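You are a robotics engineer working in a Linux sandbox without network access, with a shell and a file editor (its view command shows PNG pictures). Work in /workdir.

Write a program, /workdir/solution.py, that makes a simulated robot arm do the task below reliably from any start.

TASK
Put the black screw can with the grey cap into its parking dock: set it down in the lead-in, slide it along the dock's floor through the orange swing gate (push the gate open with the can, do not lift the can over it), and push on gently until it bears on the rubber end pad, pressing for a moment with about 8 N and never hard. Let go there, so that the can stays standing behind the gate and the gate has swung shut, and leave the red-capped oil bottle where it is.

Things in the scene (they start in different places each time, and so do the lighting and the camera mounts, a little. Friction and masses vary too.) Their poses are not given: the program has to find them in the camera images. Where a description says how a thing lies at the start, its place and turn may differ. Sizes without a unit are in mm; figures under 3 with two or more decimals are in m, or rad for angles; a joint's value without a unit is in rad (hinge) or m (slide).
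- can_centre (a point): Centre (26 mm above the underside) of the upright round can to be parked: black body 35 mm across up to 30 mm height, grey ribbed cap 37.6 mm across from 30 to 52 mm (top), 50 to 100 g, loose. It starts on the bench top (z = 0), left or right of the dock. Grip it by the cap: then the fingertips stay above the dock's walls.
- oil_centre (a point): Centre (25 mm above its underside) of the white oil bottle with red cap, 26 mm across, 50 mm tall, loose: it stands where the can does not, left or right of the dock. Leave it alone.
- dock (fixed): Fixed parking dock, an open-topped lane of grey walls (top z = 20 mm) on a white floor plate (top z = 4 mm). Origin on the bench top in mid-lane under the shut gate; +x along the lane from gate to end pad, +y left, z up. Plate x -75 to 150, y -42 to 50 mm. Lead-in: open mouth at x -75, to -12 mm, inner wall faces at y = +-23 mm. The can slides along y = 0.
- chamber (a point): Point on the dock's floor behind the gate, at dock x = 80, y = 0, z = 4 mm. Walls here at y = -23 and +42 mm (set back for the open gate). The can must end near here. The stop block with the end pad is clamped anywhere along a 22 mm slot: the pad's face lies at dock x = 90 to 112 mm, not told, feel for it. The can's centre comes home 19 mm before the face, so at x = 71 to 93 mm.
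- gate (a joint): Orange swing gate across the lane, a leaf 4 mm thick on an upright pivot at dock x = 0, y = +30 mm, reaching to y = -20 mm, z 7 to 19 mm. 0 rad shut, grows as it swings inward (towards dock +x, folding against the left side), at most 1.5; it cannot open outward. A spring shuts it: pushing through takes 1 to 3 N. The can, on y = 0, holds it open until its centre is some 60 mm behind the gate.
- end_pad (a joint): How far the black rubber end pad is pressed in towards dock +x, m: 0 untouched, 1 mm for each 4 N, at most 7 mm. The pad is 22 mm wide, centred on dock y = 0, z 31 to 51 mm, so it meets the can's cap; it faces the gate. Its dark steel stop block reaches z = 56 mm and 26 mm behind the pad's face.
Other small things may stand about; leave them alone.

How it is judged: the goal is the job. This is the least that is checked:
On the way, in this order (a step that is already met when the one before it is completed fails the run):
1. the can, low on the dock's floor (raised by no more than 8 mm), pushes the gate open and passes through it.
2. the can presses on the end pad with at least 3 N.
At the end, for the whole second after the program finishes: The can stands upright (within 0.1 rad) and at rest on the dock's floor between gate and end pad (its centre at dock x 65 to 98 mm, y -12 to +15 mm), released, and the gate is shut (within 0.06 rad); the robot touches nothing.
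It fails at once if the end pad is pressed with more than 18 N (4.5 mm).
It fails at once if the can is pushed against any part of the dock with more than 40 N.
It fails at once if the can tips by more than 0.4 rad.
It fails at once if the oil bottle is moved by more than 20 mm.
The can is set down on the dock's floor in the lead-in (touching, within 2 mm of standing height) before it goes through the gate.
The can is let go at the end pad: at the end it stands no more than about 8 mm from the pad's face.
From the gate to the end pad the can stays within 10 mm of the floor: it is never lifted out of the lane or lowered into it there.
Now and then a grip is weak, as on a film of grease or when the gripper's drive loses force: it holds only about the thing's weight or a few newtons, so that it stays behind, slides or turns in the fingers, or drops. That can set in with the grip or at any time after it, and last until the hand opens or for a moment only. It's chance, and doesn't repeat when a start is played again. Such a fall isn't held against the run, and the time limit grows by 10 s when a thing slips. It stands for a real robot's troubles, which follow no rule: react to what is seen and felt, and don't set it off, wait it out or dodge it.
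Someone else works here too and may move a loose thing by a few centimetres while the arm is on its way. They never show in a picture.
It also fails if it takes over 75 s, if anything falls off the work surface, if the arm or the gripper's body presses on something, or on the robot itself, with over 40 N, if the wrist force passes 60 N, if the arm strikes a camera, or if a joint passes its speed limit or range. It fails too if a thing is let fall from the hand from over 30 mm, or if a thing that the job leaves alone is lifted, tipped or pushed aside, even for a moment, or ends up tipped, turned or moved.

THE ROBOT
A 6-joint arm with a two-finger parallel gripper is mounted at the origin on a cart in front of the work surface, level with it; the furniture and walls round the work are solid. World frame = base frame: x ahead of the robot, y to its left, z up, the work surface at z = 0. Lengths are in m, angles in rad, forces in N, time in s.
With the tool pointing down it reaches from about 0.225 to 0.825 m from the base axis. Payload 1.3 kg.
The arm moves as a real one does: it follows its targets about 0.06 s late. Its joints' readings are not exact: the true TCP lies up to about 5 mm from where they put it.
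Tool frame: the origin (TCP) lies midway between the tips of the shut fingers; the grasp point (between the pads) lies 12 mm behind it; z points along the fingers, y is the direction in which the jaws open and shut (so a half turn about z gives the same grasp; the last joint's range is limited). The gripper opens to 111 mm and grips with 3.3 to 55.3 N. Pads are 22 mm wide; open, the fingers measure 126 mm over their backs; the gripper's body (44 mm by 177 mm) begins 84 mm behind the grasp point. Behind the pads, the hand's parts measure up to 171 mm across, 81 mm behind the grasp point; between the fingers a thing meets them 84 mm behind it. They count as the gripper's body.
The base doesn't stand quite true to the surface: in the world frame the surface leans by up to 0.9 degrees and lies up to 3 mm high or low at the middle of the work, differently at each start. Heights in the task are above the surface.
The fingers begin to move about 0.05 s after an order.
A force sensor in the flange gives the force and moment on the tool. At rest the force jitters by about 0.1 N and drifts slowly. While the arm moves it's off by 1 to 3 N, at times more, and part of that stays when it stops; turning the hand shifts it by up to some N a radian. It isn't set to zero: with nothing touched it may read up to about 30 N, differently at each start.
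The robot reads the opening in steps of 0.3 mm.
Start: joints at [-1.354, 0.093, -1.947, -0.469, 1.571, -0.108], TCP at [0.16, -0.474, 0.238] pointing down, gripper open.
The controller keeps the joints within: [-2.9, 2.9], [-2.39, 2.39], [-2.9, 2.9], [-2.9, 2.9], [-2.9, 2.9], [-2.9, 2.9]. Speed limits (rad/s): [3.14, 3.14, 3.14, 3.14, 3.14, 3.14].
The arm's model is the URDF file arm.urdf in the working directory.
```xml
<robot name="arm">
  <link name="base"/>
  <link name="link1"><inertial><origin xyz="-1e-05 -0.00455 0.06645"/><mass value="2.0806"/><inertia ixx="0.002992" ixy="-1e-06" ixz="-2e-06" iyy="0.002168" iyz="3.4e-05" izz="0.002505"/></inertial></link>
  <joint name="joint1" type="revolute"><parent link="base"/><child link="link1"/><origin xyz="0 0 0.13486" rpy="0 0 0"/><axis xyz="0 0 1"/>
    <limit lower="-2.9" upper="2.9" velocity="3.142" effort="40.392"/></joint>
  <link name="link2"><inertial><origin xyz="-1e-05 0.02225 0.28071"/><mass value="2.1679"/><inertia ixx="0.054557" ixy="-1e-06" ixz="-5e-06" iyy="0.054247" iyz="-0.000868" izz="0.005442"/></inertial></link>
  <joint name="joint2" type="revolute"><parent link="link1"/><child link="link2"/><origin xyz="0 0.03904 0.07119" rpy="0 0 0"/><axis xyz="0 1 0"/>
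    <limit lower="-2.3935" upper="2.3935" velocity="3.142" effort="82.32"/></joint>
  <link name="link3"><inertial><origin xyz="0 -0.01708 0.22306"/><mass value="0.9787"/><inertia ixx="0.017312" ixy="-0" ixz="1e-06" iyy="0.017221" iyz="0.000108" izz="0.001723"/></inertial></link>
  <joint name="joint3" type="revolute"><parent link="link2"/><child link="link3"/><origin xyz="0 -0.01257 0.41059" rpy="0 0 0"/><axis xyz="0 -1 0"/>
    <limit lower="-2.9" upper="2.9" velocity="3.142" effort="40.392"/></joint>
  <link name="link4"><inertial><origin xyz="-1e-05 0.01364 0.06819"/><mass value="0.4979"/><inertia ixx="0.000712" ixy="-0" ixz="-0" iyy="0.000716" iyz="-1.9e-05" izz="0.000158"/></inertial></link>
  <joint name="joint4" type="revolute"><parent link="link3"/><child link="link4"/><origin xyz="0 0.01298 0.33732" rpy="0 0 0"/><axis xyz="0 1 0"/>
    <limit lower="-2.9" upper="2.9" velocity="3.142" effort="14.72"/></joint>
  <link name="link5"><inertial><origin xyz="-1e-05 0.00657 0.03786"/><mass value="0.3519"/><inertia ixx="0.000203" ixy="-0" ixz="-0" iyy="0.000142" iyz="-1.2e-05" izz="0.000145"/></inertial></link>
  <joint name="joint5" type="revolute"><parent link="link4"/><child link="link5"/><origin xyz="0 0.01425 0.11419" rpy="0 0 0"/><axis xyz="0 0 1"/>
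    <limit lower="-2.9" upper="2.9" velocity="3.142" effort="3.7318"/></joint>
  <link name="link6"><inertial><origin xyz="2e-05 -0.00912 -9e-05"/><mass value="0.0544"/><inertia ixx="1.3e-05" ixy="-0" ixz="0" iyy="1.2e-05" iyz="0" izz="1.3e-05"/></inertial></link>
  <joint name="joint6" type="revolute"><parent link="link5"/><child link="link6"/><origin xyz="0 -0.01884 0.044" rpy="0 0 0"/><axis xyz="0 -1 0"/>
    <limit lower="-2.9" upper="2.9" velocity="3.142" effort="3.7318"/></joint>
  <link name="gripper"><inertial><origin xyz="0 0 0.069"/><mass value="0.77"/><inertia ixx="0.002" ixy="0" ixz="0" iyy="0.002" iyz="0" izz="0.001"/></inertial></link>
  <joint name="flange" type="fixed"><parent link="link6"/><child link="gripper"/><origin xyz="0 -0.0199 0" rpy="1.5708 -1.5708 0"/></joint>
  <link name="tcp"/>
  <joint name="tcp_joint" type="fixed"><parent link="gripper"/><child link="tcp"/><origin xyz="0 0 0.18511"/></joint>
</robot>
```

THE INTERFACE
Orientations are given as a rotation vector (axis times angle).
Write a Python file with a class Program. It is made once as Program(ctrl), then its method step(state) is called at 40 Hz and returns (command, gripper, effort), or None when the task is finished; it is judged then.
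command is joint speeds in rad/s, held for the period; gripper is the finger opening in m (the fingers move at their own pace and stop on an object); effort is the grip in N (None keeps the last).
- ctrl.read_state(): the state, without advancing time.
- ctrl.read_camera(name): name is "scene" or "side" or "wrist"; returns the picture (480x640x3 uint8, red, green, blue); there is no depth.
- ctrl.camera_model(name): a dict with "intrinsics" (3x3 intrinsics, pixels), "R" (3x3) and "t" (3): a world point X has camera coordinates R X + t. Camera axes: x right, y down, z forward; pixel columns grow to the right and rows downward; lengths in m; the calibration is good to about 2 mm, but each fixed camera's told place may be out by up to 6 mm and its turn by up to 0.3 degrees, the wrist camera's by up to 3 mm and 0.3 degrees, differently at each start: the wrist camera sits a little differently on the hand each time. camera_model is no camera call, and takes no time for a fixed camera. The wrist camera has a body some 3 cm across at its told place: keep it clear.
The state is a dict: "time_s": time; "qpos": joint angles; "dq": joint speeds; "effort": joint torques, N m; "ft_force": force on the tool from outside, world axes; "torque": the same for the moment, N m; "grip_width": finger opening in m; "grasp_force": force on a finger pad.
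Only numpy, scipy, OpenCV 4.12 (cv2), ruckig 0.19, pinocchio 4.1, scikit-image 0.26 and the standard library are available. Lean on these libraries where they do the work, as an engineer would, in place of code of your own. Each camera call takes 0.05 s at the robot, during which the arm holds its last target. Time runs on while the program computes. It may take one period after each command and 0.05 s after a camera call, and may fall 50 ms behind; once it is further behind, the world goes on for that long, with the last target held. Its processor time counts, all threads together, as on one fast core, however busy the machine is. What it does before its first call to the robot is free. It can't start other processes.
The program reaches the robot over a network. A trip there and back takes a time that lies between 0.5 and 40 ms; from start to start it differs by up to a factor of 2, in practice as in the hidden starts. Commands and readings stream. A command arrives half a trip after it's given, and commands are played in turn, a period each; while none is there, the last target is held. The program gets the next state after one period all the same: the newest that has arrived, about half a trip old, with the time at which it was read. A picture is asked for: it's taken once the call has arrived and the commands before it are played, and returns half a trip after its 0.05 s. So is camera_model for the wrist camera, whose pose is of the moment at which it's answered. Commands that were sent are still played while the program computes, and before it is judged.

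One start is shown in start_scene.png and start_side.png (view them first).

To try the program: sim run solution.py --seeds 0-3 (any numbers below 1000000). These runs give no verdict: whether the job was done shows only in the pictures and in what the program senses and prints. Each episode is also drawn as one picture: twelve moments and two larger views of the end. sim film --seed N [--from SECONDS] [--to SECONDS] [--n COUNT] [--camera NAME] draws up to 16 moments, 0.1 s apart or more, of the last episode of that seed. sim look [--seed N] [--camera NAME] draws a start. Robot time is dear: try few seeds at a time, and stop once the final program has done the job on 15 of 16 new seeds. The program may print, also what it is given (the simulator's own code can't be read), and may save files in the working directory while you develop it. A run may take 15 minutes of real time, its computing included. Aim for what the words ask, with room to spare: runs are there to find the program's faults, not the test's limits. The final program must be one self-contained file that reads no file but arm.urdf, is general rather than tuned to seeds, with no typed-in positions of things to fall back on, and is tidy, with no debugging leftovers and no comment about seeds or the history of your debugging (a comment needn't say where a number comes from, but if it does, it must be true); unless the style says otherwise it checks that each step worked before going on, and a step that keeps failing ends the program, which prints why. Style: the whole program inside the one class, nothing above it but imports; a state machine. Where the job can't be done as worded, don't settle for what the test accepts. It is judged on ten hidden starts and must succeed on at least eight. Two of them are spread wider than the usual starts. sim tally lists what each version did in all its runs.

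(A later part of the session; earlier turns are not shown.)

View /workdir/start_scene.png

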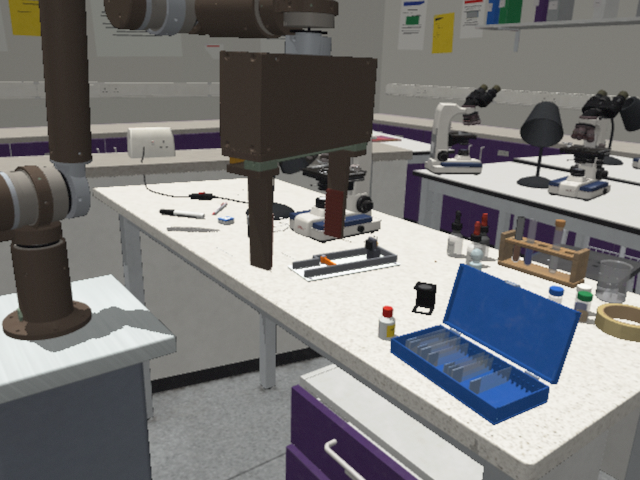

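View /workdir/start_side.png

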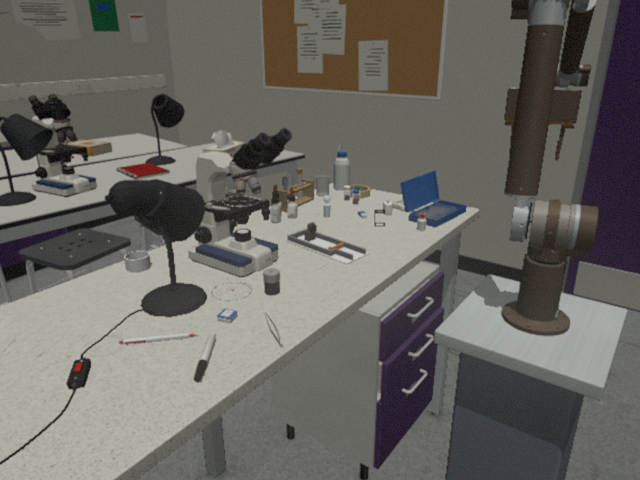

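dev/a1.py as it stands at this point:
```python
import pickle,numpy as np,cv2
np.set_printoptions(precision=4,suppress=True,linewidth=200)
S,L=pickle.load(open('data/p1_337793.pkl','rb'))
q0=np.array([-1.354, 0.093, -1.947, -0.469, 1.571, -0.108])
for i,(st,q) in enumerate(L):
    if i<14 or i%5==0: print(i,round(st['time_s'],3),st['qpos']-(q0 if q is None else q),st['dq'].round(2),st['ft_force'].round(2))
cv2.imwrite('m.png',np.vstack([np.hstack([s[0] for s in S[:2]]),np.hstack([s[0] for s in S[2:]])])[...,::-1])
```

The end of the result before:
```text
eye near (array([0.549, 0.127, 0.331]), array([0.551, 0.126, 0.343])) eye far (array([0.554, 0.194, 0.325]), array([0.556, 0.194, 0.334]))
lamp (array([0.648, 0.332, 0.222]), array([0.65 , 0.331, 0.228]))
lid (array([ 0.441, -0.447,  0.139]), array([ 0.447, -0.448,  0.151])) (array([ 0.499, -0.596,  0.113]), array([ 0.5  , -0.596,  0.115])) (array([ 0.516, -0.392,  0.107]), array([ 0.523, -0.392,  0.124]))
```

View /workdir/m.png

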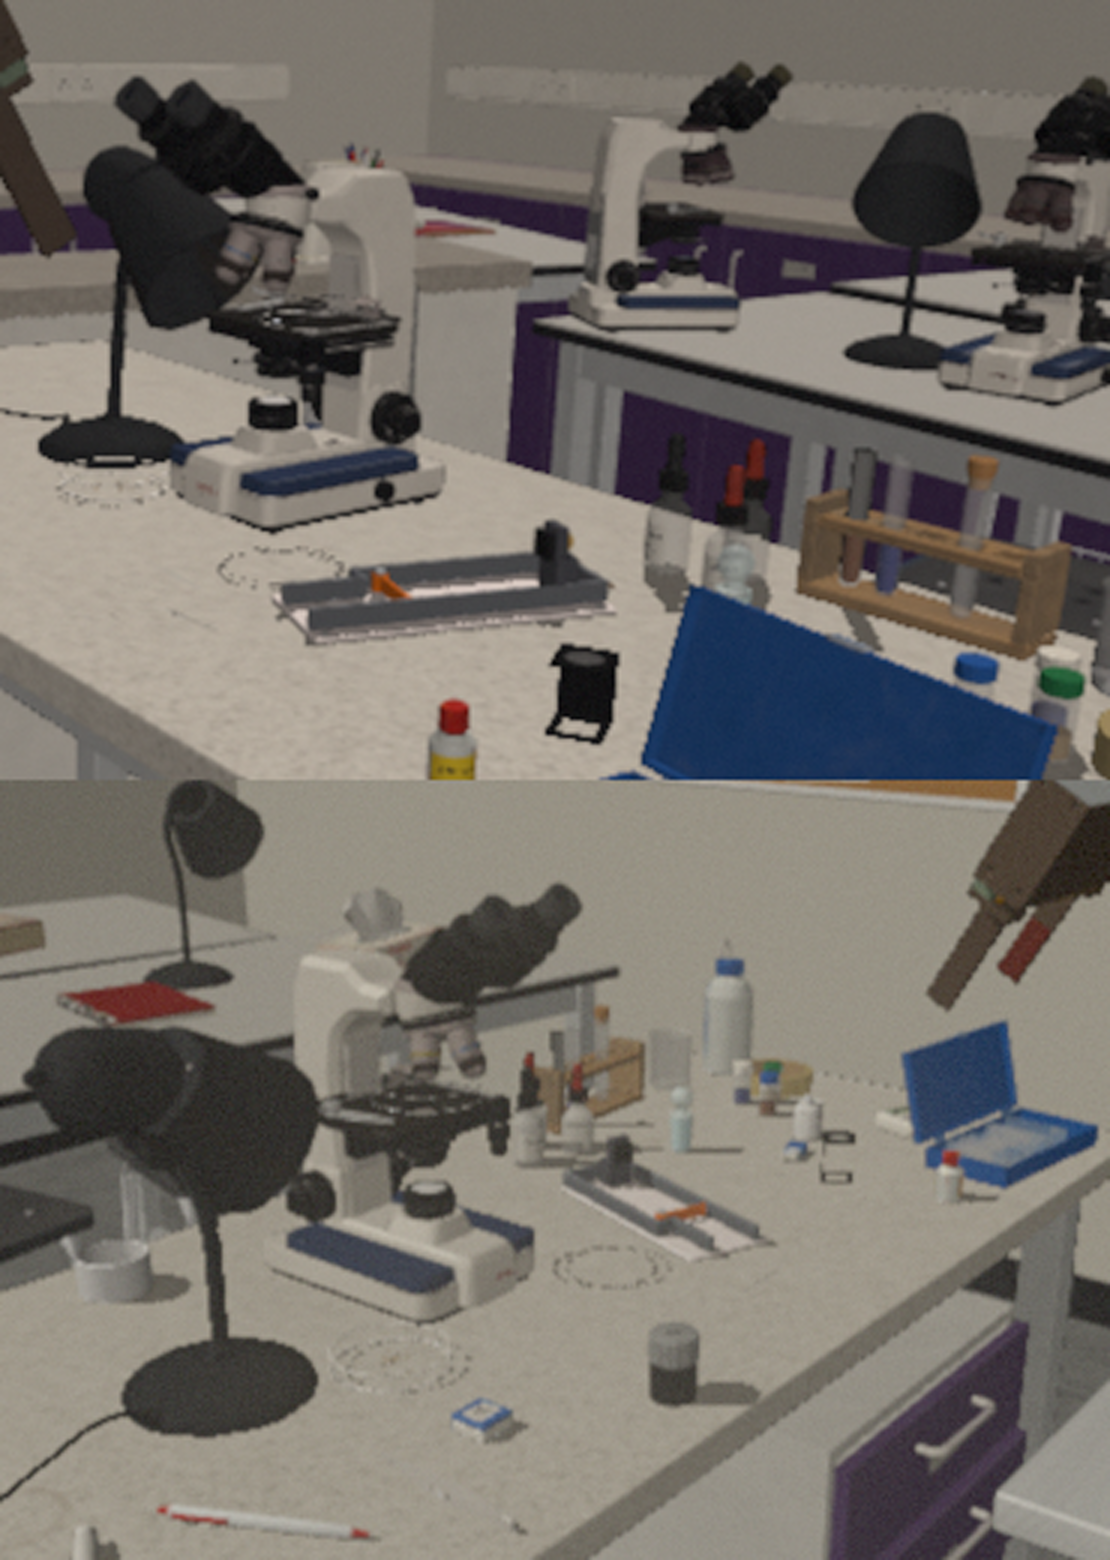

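```bash
cd /workdir; cat > solution.py <<'E'
import cv2
import numpy as np
import pinocchio as pin
from ruckig import InputParameter, Ruckig, Synchronization, Trajectory
from scipy.ndimage import map_coordinates
from scipy.optimize import minimize
from scipy.spatial.transform import Rotation


class Program:
    """Parks the screw can in its dock.

    A state machine: each state is a generator that yields one joint speed command per
    period and returns the name of the next state.

    A hand pose is [x, y, z, yaw, tilt] of the grasp point, a dock pose [x, y, z, yaw],
    a can pose [x, y, z, lean] of the middle of its cap's top. Units are m, rad, N and s.
    """

    class Retry(Exception):
        """A step did not work. Arguments: the reason and the state to go on with."""

    DT = 0.025
    MAX_TRIES = 4
    START_JOINTS = (-1.354, 0.093, -1.947, -0.469, 1.571, -0.108)

    # The can.
    CAN_HEIGHT, CAP_HEIGHT = 0.052, 0.022
    CAP_RADIUS, BODY_RADIUS = 0.0188, 0.0175

    # The dock, in its own frame.
    FLOOR_Z, WALL_Z = 0.004, 0.020
    LEAD_IN_X = -0.045      # where the can is set down
    GATE_CLEAR_X = 0.064    # the can is past the gate and short of the pad
    LAST_PAD_X = 0.101      # the pad must have been met by here

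    # The hand.
    SURVEY_POSE = (0.295, -0.07, 0.28, 0.0, 0.54)
    TILT = 0.17             # leans the wrist back, away from what overhangs the bench
    GRIP_DEPTH = 0.010      # of the grasp point below the top of the cap
    WIDE, NARROW = 0.111, 0.058
    GRIP_FORCE = 40.0
    PRESS_FORCE = 8.0
    FLOOR_FORCE = 2.0

    def __init__(self, ctrl):
        self.ctrl = ctrl
        self.model = pin.buildModelFromUrdf("arm.urdf")
        self.data = self.model.createData()
        tcp = self.model.frames[self.model.getFrameId("tcp")]
        self.frame = self.model.addFrame(pin.Frame(
            "grasp", tcp.parentJoint, tcp.placement * pin.SE3(np.eye(3), np.array([0, 0, -0.012])),
            pin.FrameType.OP_FRAME))
        self.data = self.model.createData()

        self.joints = np.array(self.START_JOINTS)   # the controller's target
        hand = self.forward(self.joints)
        self.pose = np.r_[hand.translation, np.arctan2(hand.rotation[1, 0], hand.rotation[0, 0]), 0.0]
        self.opening = self.WIDE
        self.state = None
        self.raw_force = None
        self.force_zero = None

        self.mount = None       # the wrist camera in the hand's frame
        self.dock = None
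        self.can = None         # as last seen standing free
        self.held = None        # the can as gripped, from the grasp point, x along the hand's heading
        self.home_x = None      # dock x at which the can just touches the pad

        self.states = {
            "SURVEY": self.survey, "MEASURE_DOCK": self.measure_dock, "FIND_CAN": self.find_can,
            "GRIP": self.grip, "CARRY": self.carry, "SET_DOWN": self.set_down, "SLIDE": self.slide,
            "PRESS": self.press, "RELEASE": self.release, "VERIFY": self.verify, "LET_GO": self.let_go}
        self.machine = self.run()

    # ------------------------------------------------------------------ state machine

    def step(self, state):
        self.state = state
        force = np.array(state["ft_force"])
        if self.raw_force is None:
            self.raw_force = self.force_zero = force
        self.raw_force = 0.5 * (self.raw_force + force)
        speeds = next(self.machine, None)
        return None if speeds is None else (speeds, self.opening, self.GRIP_FORCE)

    def run(self):
        name = "SURVEY"
        failures = dict.fromkeys(self.states, 0)
        while name != "DONE":
            self.say(name)
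            try:
                name = yield from self.states[name]()
            except self.Retry as trouble:
                reason, following = trouble.args
                failures[name] += 1
                self.say(f"{name} failed: {reason}")
                if failures[name] >= self.MAX_TRIES:
                    self.say(f"giving up: {name} failed {self.MAX_TRIES} times, last because {reason}")
                    if self.held is not None:
                        yield from self.let_go()
                    return
                name = following
        self.say("the can is parked and the gate is shut")

    def say(self, text):
        print(f"{self.state['time_s']:5.1f} s  {text}")

    # ------------------------------------------------------------------ states

    def survey(self):
        """Find the dock and the can in one picture of the whole bench."""
        self.opening = self.WIDE
        target = np.array(self.SURVEY_POSE)
        if self.mount is not None:
            yield from self.move(np.r_[self.pose[:2] - [0.04, 0.0], 0.10, self.pose[3:]])
        yield from self.move(target, speed=0.35, limit=30.0)
        view = yield from self.look()
        if self.dock is None:
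            dock = self.search_dock(view)
            if dock is None:
                raise self.Retry("the dock is not in sight", "SURVEY")
        else:
            dock = self.dock
        self.can = self.search_can(view, np.array([0.53, -0.05]), (0.21, 0.45))
        if self.can is None:
            raise self.Retry("no upright can is in sight", "SURVEY")
        known, self.dock = self.dock is not None, dock
        return "FIND_CAN" if known else "MEASURE_DOCK"

    def measure_dock(self):
        """Fit the dock's pose from close by."""
        yield from self.move(self.dock_view_pose(), speed=0.3)
        view = yield from self.look()
        dock = self.fit_dock(view, self.dock)
        if dock is None:
            self.dock = None
            raise self.Retry("the dock does not match its drawing", "SURVEY")
        self.dock = dock
        self.say(f"dock at {dock.round(4)}")
        return "FIND_CAN"

    def find_can(self):
        """Look at the can from just above until it is found where it was expected."""
        self.opening = self.WIDE
        for _ in range(self.MAX_TRIES):
            yaw = self.dock[3] if self.in_lane(self.can) else 0.0
            place = self.can[:3] + self.turn(yaw) @ [-0.010, 0.0, 0.038]
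            yield from self.move(np.r_[place, yaw, self.TILT], speed=0.25)
            view = yield from self.look()
            can = self.search_can(view, self.can[:2], (0.07, 0.07))
            if can is None:
                raise self.Retry("the can is not where it was", "SURVEY")
            moved, self.can = np.linalg.norm(can[:2] - self.can[:2]), can
            if moved < 0.015:
                self.say(f"can at {can[:3].round(4)}")
                return "GRIP"
        raise self.Retry("the can keeps moving", "SURVEY")

    def grip(self):
        """Go down round the cap, check that it is between the fingers, and close them."""
        self.opening = self.NARROW
        above = np.r_[self.can[:2], self.can[2] + 0.025, self.pose[3:]]
        yield from self.move(above)
        yield from self.tare(0.25)
        try:
            yield from self.move(np.r_[self.can[:2], self.can[2] - self.GRIP_DEPTH, self.pose[3:]],
                                 speed=0.05, limit=7.0)
            view = yield from self.look()
            can = self.search_can(view, self.can[:2], (0.015, 0.015))
            if can is None or np.linalg.norm(can[:2] - self.can[:2]) > 0.006:
                raise self.Retry("the can is not between the fingers", "FIND_CAN")
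        except self.Retry as trouble:
            yield from self.move(above, limit=np.inf)
            raise self.Retry(trouble.args[0], "FIND_CAN")
        self.can = can
        yield from self.move(np.r_[can[:2], can[2] - self.GRIP_DEPTH, self.pose[3:]])
        yield from self.tare(0.2)

        self.opening = 0.0
        for _ in range(60):
            yield self.hold()
            if self.state["grasp_force"] > 0.8 * self.GRIP_FORCE:
                break
        yield from self.wait(0.2)
        self.held = np.array([0.0, 0.0, self.GRIP_DEPTH, 0.0])
        self.feel_grip()
        held, quality = self.fit_can(self.hand_view(), self.held, self.fit_can_steps(z=True), grid=0.005)
        if quality < self.CAN_MATCH:
            raise self.Retry("the can is not seen in the hand", "LET_GO")
        self.held = held
        return "SLIDE" if self.in_lane(can) else "CARRY"

    def carry(self):
        """Lift the can just clear of the walls and take it over the lead-in, watching the grip."""
        yield from self.move(self.pose + [0, 0, 0.008, 0, 0], speed=0.05)
        self.watch_grip()
        end = self.pose_for_can([self.LEAD_IN_X, 0.0, self.WALL_Z + 0.010])
        yield from self.move(np.r_[self.pose[:2], max(end[2], self.pose[2]), self.pose[3:]], speed=0.1)
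        self.watch_grip()
        start = self.pose.copy()
        legs = int(np.ceil(np.linalg.norm(end[:2] - start[:2]) / 0.09))
        for leg in range(1, legs + 1):
            yield from self.move(start + (end - start) * leg / legs, speed=0.15)
            self.watch_grip()
        return "SET_DOWN"

    def set_down(self):
        """Lower the can into the lead-in until the floor is felt."""
        standing = self.pose_for_can([self.LEAD_IN_X, 0.0, self.FLOOR_Z])
        yield from self.tare(0.4)
        try:
            yield from self.move(standing + [0, 0, 0.007, 0, 0], speed=0.03, limit=7.0)
        except self.Retry:
            yield from self.move(standing + [0, 0, self.WALL_Z + 0.006, 0, 0], limit=np.inf)
            raise
        self.watch_grip()
        yield from self.tare(0.3)
        if not (yield from self.touch_down(standing[2] - 0.008)):
            raise self.Retry("the dock's floor was not felt", "LET_GO")
        self.say(f"floor felt {1e3 * (self.pose[2] - standing[2]):+.1f} mm from where it was seen")
        self.watch_grip()
        return "SLIDE"

    def slide(self):
        """Slide the can along the floor and through the gate, looking at the grip every few mm."""
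        start = self.can_in_dock()
        tick = 0
        while self.can_in_dock()[0] < self.GATE_CLEAR_X:
            if np.linalg.norm(self.force()) > 14.0:
                raise self.Retry("the can is stuck in the lane", "LET_GO")
            yield self.along_lane(0.025, self.FLOOR_FORCE, start)
            tick += 1
            if tick % 8 == 0:
                self.watch_grip()
        return "PRESS"

    def press(self):
        """Feel for the end pad, press on it for a moment, and ease off until it only touches."""
        start = self.can_in_dock()
        yield from self.wait(0.3)
        zero = self.push_force()
        tick, pressed = 0, []
        while len(pressed) < 30:
            push = self.push_force() - zero
            if self.can_in_dock()[0] > self.LAST_PAD_X:
                raise self.Retry("the end pad was not felt", "LET_GO")
            if abs(push - self.PRESS_FORCE) < 0.8:
                pressed.append(push)
            yield self.along_lane(np.clip(0.001 * (self.PRESS_FORCE - push), -0.01, 0.008),
                                  self.FLOOR_FORCE, start)
            tick += 1
            if tick % 10 == 0:
                self.watch_grip()
        deepest = self.can_in_dock()[0]
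        self.say(f"pressed with {np.mean(pressed):.1f} N at dock x = {1e3 * deepest:.1f} mm")
        while self.push_force() - zero > 0.8 and self.can_in_dock()[0] > deepest - 0.005:
            yield self.along_lane(-0.004, self.FLOOR_FORCE, start)
        self.home_x = self.can_in_dock()[0]
        return "RELEASE"

    def release(self):
        """Open the fingers and leave upwards."""
        yield from self.wait(0.2)
        yield from self.open_and_rise()
        return "VERIFY"

    def verify(self):
        """Check that the can stands at the pad and that the gate is shut."""
        self.opening = self.WIDE
        yield from self.move(self.dock_view_pose())
        view = yield from self.look()
        can = self.search_can(view, self.can[:2], (0.05, 0.05))
        if can is None:
            raise self.Retry("the can is not seen in the dock", "VERIFY")
        self.can = can
        x, y, _ = self.to_dock(can[:3])
        angle = self.gate_angle(view)
        self.say(f"can at dock x = {1e3 * x:.1f}, y = {1e3 * y:.1f} mm, "
                 f"{1e3 * (self.home_x - x):.1f} mm from the pad; gate at {angle:.2f} rad")
        if self.home_x - x > 0.005 or abs(y) > 0.009:
            raise self.Retry("the can does not stand at the pad", "FIND_CAN")
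        if abs(angle) > 0.06:
            yield from self.wait(1.0)
            raise self.Retry("the gate is not shut", "VERIFY")
        return "DONE"

    def let_go(self):
        """After trouble with the can in hand: stand it somewhere safe and open for a new grip."""
        if self.held is not None:
            x, y, z = self.can_in_dock()
            if self.in_lane(self.can_in_world()) and z < self.FLOOR_Z + 0.006:
                # A gate that is only part open would throw the can out of the lane.
                if -0.028 < x < 0.036:
                    yield from self.move(self.pose + np.r_[self.turn(self.dock[3]) @ [-0.032 - x, 0, 0], 0, 0],
                                         speed=0.04, limit=np.inf, careful=False)
                ground = self.dock[2] + self.FLOOR_Z
            elif x > -0.095 and -0.062 < y < 0.070:
                yield from self.move(self.pose_for_can([self.LEAD_IN_X, 0.0, z]), limit=np.inf, careful=False)
                ground = self.dock[2] + self.FLOOR_Z
            else:
                ground = self.can[2] - self.CAN_HEIGHT
            if self.state["grip_width"] > 1.5 * self.CAP_RADIUS:
                yield from self.touch_down(ground + self.CAN_HEIGHT - self.held[2] - 0.002, speed=0.025)
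        yield from self.open_and_rise()
        return "FIND_CAN"

    # ------------------------------------------------------------------ motion

    @staticmethod
    def turn(yaw):
        return Rotation.from_euler("z", yaw).as_matrix()

    @staticmethod
    def placement(pose):
        rotation = Rotation.from_euler("ZYX", [pose[3], -pose[4], np.pi]).as_matrix()
        return pin.SE3(rotation, np.array(pose[:3]))

    def forward(self, joints):
        pin.framesForwardKinematics(self.model, self.data, joints)
        return self.data.oMf[self.frame].copy()

    def command(self, pose):
        """The joint speeds that take the controller's target to a nearby pose in one period."""
        goal, joints = self.placement(pose), self.joints
        for _ in range(3):
            hand = self.forward(joints)
            error = np.r_[goal.translation - hand.translation, pin.log3(goal.rotation @ hand.rotation.T)]
            jacobian = pin.computeFrameJacobian(self.model, self.data, joints, self.frame, pin.LOCAL_WORLD_ALIGNED)
            joints = joints + jacobian.T @ np.linalg.solve(jacobian @ jacobian.T + 1e-6 * np.eye(6), error)
        speeds = (joints - self.joints) / self.DT
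        speeds /= max(1.0, np.abs(speeds).max() / 2.2)
        self.joints = self.joints + speeds * self.DT
        self.pose = np.array(pose)
        return speeds

    def hold(self):
        return self.command(self.pose)

    def wait(self, seconds):
        for _ in range(round(seconds / self.DT)):
            yield self.hold()

    def move(self, target, speed=0.15, limit=20.0, careful=True):
        """Move in a straight line; stop at a force above the limit or, if careful, a failing grip."""
        plan, path = InputParameter(5), Trajectory(5)
        plan.current_position, plan.target_position = list(self.pose), list(target)
        plan.max_velocity = [speed] * 3 + [1.0] * 2
        plan.max_acceleration = [0.6] * 3 + [2.0] * 2
        plan.max_jerk = [4.0] * 3 + [12.0] * 2
        plan.synchronization = Synchronization.Phase
        Ruckig(5).calculate(plan, path)
        for time in np.arange(self.DT, path.duration + self.DT, self.DT):
            if np.linalg.norm(self.force()) > limit:
                raise self.Retry("something is in the way", "LET_GO")
            if careful and self.held is not None:
                self.feel_grip()
            yield self.command(path.at_time(min(time, path.duration))[0])

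    def touch_down(self, lowest, speed=0.006):
        """Sink until something bears the can; tell whether that happened above the lowest height."""
        while self.pose[2] > lowest:
            if self.force()[2] > self.FLOOR_FORCE + 0.5:
                return True
            yield self.command(self.pose - [0, 0, speed * self.DT, 0, 0])
        return False

    def along_lane(self, speed, load, start):
        """One period of sliding: steer to mid-lane and keep a light load on the floor."""
        self.feel_grip()
        x, y, z = self.can_in_dock()
        sideways = np.clip(-3.0 * y, -0.008, 0.008)
        rise = np.clip(0.0005 * (self.force()[2] - load), -0.002, 0.004)
        band = 0.001 + 0.025 * abs(x - start[0])
        if (z - start[2]) * np.sign(rise) > band:
            rise = 0.0
        velocity = self.turn(self.dock[3]) @ [speed, sideways, rise]
        return self.command(self.pose + np.r_[velocity, 0, 0] * self.DT)

    def open_and_rise(self):
        if self.held is not None:
            self.can[:2] = self.can_in_world()[:2]
        self.held = None
        self.opening = self.NARROW
        for _ in range(60):
            yield self.hold()
            if self.state["grip_width"] > self.NARROW - 0.003:
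                break
        else:
            raise self.Retry("the fingers do not open", "LET_GO")
        yield from self.move(np.r_[self.pose[:2], self.can[2] + 0.038, self.pose[3:]], speed=0.1, limit=np.inf)
        yield from self.tare(0.1)

    # ------------------------------------------------------------------ where things are

    def to_dock(self, point):
        return self.turn(-self.dock[3]) @ (point - self.dock[:3])

    def in_lane(self, can):
        x, y, _ = self.to_dock(can[:3])
        return -0.062 < x < 0.12 and -0.012 < y < (0.012 if x < 0 else 0.03)

    def can_in_world(self):
        """The middle of the held can's top."""
        return self.pose[:3] + self.turn(self.pose[3]) @ self.held[:3]

    def can_in_dock(self):
        """The middle of the held can's underside, in the dock's frame."""
        return self.to_dock(self.can_in_world() - [0, 0, self.CAN_HEIGHT])

    def pose_for_can(self, underside):
        """The hand pose that brings the held can's underside to a point of the dock's frame."""
        offset = np.array(underside) + [0, 0, self.CAN_HEIGHT] - self.held[:3]
        return np.r_[self.dock[:3] + self.turn(self.dock[3]) @ offset, self.dock[3], self.TILT]

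    def dock_view_pose(self):
        return np.r_[self.dock[:3] + self.turn(self.dock[3]) @ [-0.025, 0.0, 0.105], self.dock[3], self.TILT]

    # ------------------------------------------------------------------ feeling

    def force(self):
        return self.raw_force - self.force_zero

    def push_force(self):
        return -self.force() @ self.turn(self.dock[3])[:, 0]

    def tare(self, seconds):
        yield from self.wait(seconds)
        readings = []
        for _ in range(5):
            yield self.hold()
            readings.append(self.state["ft_force"])
        self.force_zero = np.mean(readings, axis=0)

    def feel_grip(self):
        if abs(self.state["grip_width"] - 2 * self.CAP_RADIUS) > 0.004:
            raise self.Retry("the cap is not between the fingers", "LET_GO")
        if self.state["grasp_force"] < 0.4 * self.GRIP_FORCE:
            raise self.Retry("the grip is weak", "LET_GO")

    def watch_grip(self):
        """Check in a picture that the can sits in the hand as it was gripped."""
        self.feel_grip()
        can, quality = self.fit_can(self.hand_view(), self.held, self.fit_can_steps(z=True))
        shift = can - self.held
        self.trace = (shift, quality)
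        if quality < 0.8 * self.CAN_MATCH or abs(shift[0]) > 0.0012 or abs(shift[2]) > 0.004:
            raise self.Retry("the can has slipped in the fingers", "LET_GO")

    # ------------------------------------------------------------------ seeing

    CAN_MATCH = 0.4
    DOCK_MATCH = 0.35

    def look(self):
        """Let the arm settle and take a wrist picture, placed in the world."""
        yield from self.tare(0.35)
        picture = self.ctrl.read_camera("wrist")
        camera = self.ctrl.camera_model("wrist")
        place = pin.SE3(np.array(camera["R"]), np.array(camera["t"])).inverse()
        self.mount = self.forward(np.array(self.ctrl.read_state()["qpos"])).inverse() * place
        self.intrinsics = np.array(camera["intrinsics"])
        return self.make_view(picture, place)

    def hand_view(self):
        """Take a wrist picture, placed relative to the grasp point."""
        return self.make_view(self.ctrl.read_camera("wrist"), self.placement([0, 0, 0, 0, self.TILT]) * self.mount)

    def make_view(self, picture, place):
        colour = cv2.GaussianBlur(picture.astype(np.float32), (0, 0), 0.8)
        white = np.percentile(colour[:270:6, ::6].reshape(-1, 3), 75, axis=0)
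        red, green, blue = cv2.split(colour / white.astype(np.float32))
        grey = (red + green + blue) / 3
        return {"eye": place.translation.copy(), "matrix": self.intrinsics @ place.rotation.T,
                "grey": grey, "log": np.log(grey + 0.1),
                "orange": (np.minimum(red - blue, 4 * (green - blue))) / (red + 0.15),
                "tint": np.abs(red - blue) / (grey + 0.1)}

    @staticmethod
    def sample(view, channel, points):
        pixels = (points - view["eye"]) @ view["matrix"].T
        rows, columns = pixels[..., 1] / pixels[..., 2], pixels[..., 0] / pixels[..., 2]
        return map_coordinates(view[channel], [rows, columns], order=1, mode="nearest")

    def contrast(self, view, channel, points, normals):
        """How much higher a channel is just outside an outline than just inside it."""
        reach = 1.3 * np.linalg.norm(points - view["eye"], axis=-1, keepdims=True) / self.intrinsics[0, 0]
        return (self.sample(view, channel, points + reach * normals)
                - self.sample(view, channel, points - reach * normals))

    @staticmethod
    def refine(score, start, steps):
        """Maximise a score from a start, varying only the parameters with a non-zero step."""
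        axes = np.diag(steps)[np.flatnonzero(steps)]
        count = len(axes)
        best = minimize(lambda u: -score((start + u @ axes)[None])[0], np.zeros(count), method="Nelder-Mead",
                        options={"initial_simplex": np.vstack([np.zeros(count), np.eye(count)]),
                                 "xatol": 0.05, "fatol": 1e-3})
        return start + best.x @ axes, -best.fun

    def can_score(self, view, cans):
        """How well the picture shows the outlines of a can at each of the given poses."""
        top = cans[:, None, :3]
        toward = view["eye"] - top
        bearing = np.arctan2(toward[..., 1], toward[..., 0])
        half = np.arccos(self.CAP_RADIUS / np.maximum(np.linalg.norm(toward[..., :2], axis=-1), 1.1 * self.CAP_RADIUS))

        def outline(angles, radius, depth):
            normals = np.stack([np.cos(angles), np.sin(angles), 0 * angles], axis=-1)
            points = top + radius * normals - np.multiply.outer(depth, [0, 0, 1])
            return np.tanh(self.contrast(view, "log", points, normals) / 0.25)

        front = bearing + half * np.linspace(-0.8, 0.8, 12)
        back = bearing + half + (2 * np.pi - 2 * half) * np.linspace(0, 1, 36)
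        flanks = bearing + half * np.repeat([-1, 1], 6)
        rim = np.abs(outline(back, self.CAP_RADIUS, 0.0))
        flank = np.abs(outline(flanks, self.CAP_RADIUS - 0.0006, np.tile(np.linspace(0.006, 0.048, 6), 2)))
        seam = -outline(front, self.CAP_RADIUS, self.CAP_HEIGHT)
        foot = outline(front, self.BODY_RADIUS, self.CAN_HEIGHT)
        brow = -outline(front, self.CAP_RADIUS, 0.0)
        return (0.5 * rim.mean(1) + 0.1 * flank.mean(1) + 0.15 * seam.mean(1) + 0.15 * foot.mean(1)
                + 0.1 * brow.mean(1))

    @staticmethod
    def fit_can_steps(z):
        return np.array([0.001, 0.001, 0.002 * z, 0.0])

    def fit_can(self, view, start, steps, grid=0.0):
        if grid:
            span = np.linspace(-grid, grid, 9)
            cans = start + np.array([[x, y, z, 0] for x in span for y in span for z in (-0.005, 0, 0.005)])
            start = cans[np.argmax(self.can_score(view, cans))]
        return self.refine(lambda cans: self.can_score(view, cans), start, steps)

    def search_can(self, view, centre, reach):
        """The upright can within a reach of a place, or None."""
        height = self.CAN_HEIGHT if self.can is None else self.can[2]
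        pitch = 2.0 * (view["eye"][2] - height) / self.intrinsics[0, 0]
        x, y = np.meshgrid(*(np.arange(c - r, c + r, pitch) for c, r in zip(centre, reach)))
        cans = np.c_[x.ravel(), y.ravel(), np.full(x.size, height), np.zeros(x.size)]
        angles = np.arange(8) * np.pi / 4
        ring = cans[:, None, :3] + 0.014 * np.c_[np.cos(angles), np.sin(angles), 0 * angles]
        grey = self.sample(view, "grey", ring)
        cans = cans[(grey.min(1) > 0.15) & (np.median(grey, axis=1) < 0.9)
                    & (self.sample(view, "tint", ring).max(1) < 0.35)]
        if len(cans) == 0:
            return None
        can, quality = self.fit_can(view, cans[np.argmax(self.can_score(view, cans))], self.fit_can_steps(z=True))
        self.trace = quality
        return can if quality > self.CAN_MATCH and abs(can[2] - self.CAN_HEIGHT) < 0.025 else None

    @staticmethod
    def faces(*segments):
        """Points along upright faces, with the normals to the right of each segment's direction (mm in, m out)."""
        points, normals = [], []
        for start, end in np.reshape(segments, (-1, 2, 2)):
            length = np.linalg.norm(end - start)
            count = max(12, int(length / 4))
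            points.append(np.linspace(start, end, count))
            normals.append(np.tile([end[1] - start[1], start[0] - end[0]] / length, (count, 1)))
        return np.pad(np.vstack(points) / 1e3, ((0, 0), (0, 1))), np.pad(np.vstack(normals), ((0, 0), (0, 1)))

    def face_contrast(self, view, channel, docks, faces, low, high):
        """Contrast across the outline of faces: their foot if they are turned to the camera, else their top."""
        turns = Rotation.from_euler("z", docks[:, 3:]).as_matrix().transpose(0, 2, 1)
        points, normals = docks[:, None, :3] + faces[0] @ turns, faces[1] @ turns
        points[..., 2] += np.where(((view["eye"] - points) * normals).sum(-1) > 0, low, high)
        return self.contrast(view, channel, points, normals)

    def gate_score(self, view, docks, angle=0.0):
        points, normals = self.faces((2, -14, 2, 22), (-2, 22, -2, -14))
        pivot, swing = np.array([0, 0.030, 0]), self.turn(angle).T
        leaf = ((points - pivot) @ swing + pivot, normals @ swing)
        return np.tanh(-self.face_contrast(view, "orange", docks, leaf, 0.007, 0.019) / 0.4).mean(1)

    def dock_score(self, view, docks):
        walls = self.faces((-72, -28, 145, -28), (90, -23, -72, -23), (-72, 23, -15, 23), (-20, 28, -72, 28),
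                           (-8, 42, 140, 42), (145, 47, -14, 47), (-17, 45, -17, 31), (149, -25, 149, 44))
        ends = self.faces((-3, 35.5, -5.5, 33), (5.5, 33, 3, 35.5), (2, 36, -2, 36), (-1.5, -20, 1.5, -20))
        wall = np.tanh(self.face_contrast(view, "log", docks, walls, self.FLOOR_Z, self.WALL_Z) / 0.4).mean(1)
        end = np.tanh(-self.face_contrast(view, "orange", docks, ends, 0.007, 0.019) / 0.4).mean(1)
        return 0.65 * wall + 0.2 * self.gate_score(view, docks) + 0.15 * end

    def fit_dock(self, view, start, sweep=0.04):
        span = np.arange(-0.006, 0.0061, 0.002)
        docks = start + np.array([[x, y, 0, yaw] for x in span for y in span
                                  for yaw in np.arange(-sweep, sweep + 0.001, 0.02)])
        dock = docks[np.argmax(self.dock_score(view, docks))]
        for _ in range(2):
            dock, quality = self.refine(lambda docks: self.dock_score(view, docks), dock,
                                        np.array([0.001, 0.001, 0.003, 0.01]))
        self.trace = quality
        return dock if quality > self.DOCK_MATCH and abs(dock[2]) < 0.02 else None

    def search_dock(self, view):
        """Try each orange patch of the gate's length as the gate; None if no dock fits round one."""
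        count, labels = cv2.connectedComponents((view["orange"] > 0.35).astype(np.uint8))
        for label in np.flatnonzero(np.bincount(labels.ravel()) > 30)[1:]:
            rows, columns = np.nonzero(labels == label)
            rays = np.c_[columns, rows, np.ones(len(rows))] @ np.linalg.inv(view["matrix"]).T
            points = (view["eye"] + rays * (0.014 - view["eye"][2]) / rays[:, 2:])[:, :2]
            across, along = np.linalg.eigh(np.cov(points.T))[1].T
            if not (0.045 < np.ptp(points @ along) < 0.075 and np.ptp(points @ across) < 0.03):
                continue
            middle = points.mean(0)
            ahead = across * np.sign(across @ middle)
            origin = middle - 0.008 * np.array([-ahead[1], ahead[0]])
            dock = self.fit_dock(view, np.r_[origin, 0.0, np.arctan2(ahead[1], ahead[0])], sweep=0.14)
            if dock is not None:
                return dock
        return None

    def gate_angle(self, view):
        dock = self.fit_dock(view, self.dock)
        angles = np.arange(-0.1, 1.5, 0.01)
        docks = (self.dock if dock is None else dock)[None]
        return angles[np.argmax([self.gate_score(view, docks, angle)[0] for angle in angles])]
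E
cat > dev/vis.py <<'E'
import sys,pickle,glob,time,numpy as np,cv2,pinocchio as pin
sys.path.insert(0,'.')
from solution import Program
np.set_printoptions(precision=4,suppress=True,linewidth=200)
P=Program(None)
def mk(im,k):
    P.intrinsics=k['intrinsics']; return P.make_view(im,pin.SE3(k['R'],k['t']).inverse())
def pr(v,X):
    p=(X-v['eye'])@v['matrix'].T; return p[...,:2]/p[...,2:]
def dots(im,v,X,s,c):
    for p in pr(v,X): cv2.circle(im,tuple(int(x) for x in np.clip((p+.5)*s,-9999,9999)),1,c,-1)
def dcan(im,v,c,s):
    a=np.linspace(0,6.28,24);r=np.c_[np.cos(a),np.sin(a),0*a]
    dots(im,v,c[:3]+r*.0188,s,(0,255,0));dots(im,v,c[:3]+r*.0175-[0,0,.052],s,(255,0,0))
def ddock(im,v,d,s):
    p,n=P.faces((-72, -28, 145, -28), (90, -23, -72, -23), (-72, 23, -15, 23), (-20, 28, -72, 28),(-8, 42, 140, 42), (145, 47, -14, 47), (-17, 45, -17, 31), (149, -25, 149, 44),(2, -14, 2, 22), (-2, 22, -2, -14),(2, 36, -2, 36), (-1.5, -20, 1.5, -20))
    dots(im,v,d[:3]+p@P.turn(d[3]).T+[0,0,.02],s,(0,255,0))
def crop(im,v,X,s,w,h):
    c=((pr(v,X)+.5)*s).astype(int); im=np.pad(im,((h,h),(w,w),(0,0))); return im[c[1]+h//2:c[1]+h//2+h,c[0]+w//2:c[0]+w//2+w]
def tile(I,n,fn='m.png'):
    I=I+[I[0]*0]*(-len(I)%n); cv2.imwrite(fn,np.vstack([np.hstack(I[i:i+n]) for i in range(0,len(I),n)])[...,::-1])
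if __name__=='__main__':
    S=[pickle.load(open(f,'rb'))[0] for f in sorted(glob.glob('data/s_*'))]+pickle.load(open('data/p1_337793.pkl','rb'))[0][1:3]
    I=[]
    for im,k,_ in S:
        t=time.time();v=mk(im,k);d=P.search_dock(v);q=P.trace;t1=time.time();c=P.search_can(v,np.array([.53,-.05]),(.21,.45));print(d,q,c,P.trace,t1-t,time.time()-t1)
        o=cv2.resize(im,None,fx=3,fy=3,interpolation=cv2.INTER_CUBIC)
        if d is not None: ddock(o,v,d,3); I.append(crop(o,v,d[:3]+[.03,0,0],3,380,520))
        if c is not None: dcan(o,v,c,3); I.append(crop(o,v,c[:3],3,380,520))
    tile(I,6)
E
python dev/vis.py
```

View /workdir/m.png

```text
[ 0.5802 -0.0995 -0.0031 -0.3269] 0.6688314080238342 [0.7345 0.1533 0.0445 0.    ] 0.6542612314224243 0.5114231109619141 1.5252485275268555
[ 0.5655 -0.064   0.0051 -0.2776] 0.5957688093185425 [0.7387 0.1544 0.0506 0.    ] 0.6107937097549438 0.7141060829162598 1.4715642929077148
[ 0.4881 -0.222  -0.0013  0.0621] 0.7888705730438232 None 0.6524435877799988 0.6905264854431152 0.7471368312835693
[ 0.5453 -0.1274 -0.0053  0.0578] 0.737745463848114 [0.7331 0.1521 0.0538 0.    ] 0.6511189937591553 0.4530196189880371 0.5967586040496826
[ 0.5953 -0.1131  0.0007 -0.2969] 0.686508059501648 [0.7235 0.1828 0.0516 0.    ] 0.5867006182670593 0.3156890869140625 0.5701029300689697
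[ 0.564  -0.0286  0.0064 -0.3228] 0.6380700469017029 None 0.7258847951889038 0.6209380626678467 1.757899284362793
[ 0.5028 -0.2137  0.0009 -0.0203] 0.632880449295044 [0.7384 0.1565 0.0487 0.    ] 0.5532732009887695 0.283327579498291 2.580897808074951
[ 0.5077 -0.1461 -0.0044 -0.1713] 0.5889869332313538 [0.7454 0.1575 0.0408 0.    ] 0.6624472141265869 0.34209132194519043 0.6694145202636719
[ 0.5074 -0.1457 -0.0018 -0.1642] 0.6255255341529846 [ 0.5401 -0.2905  0.059   0.    ] 0.516991138458252 0.31223535537719727 4.201042652130127
```

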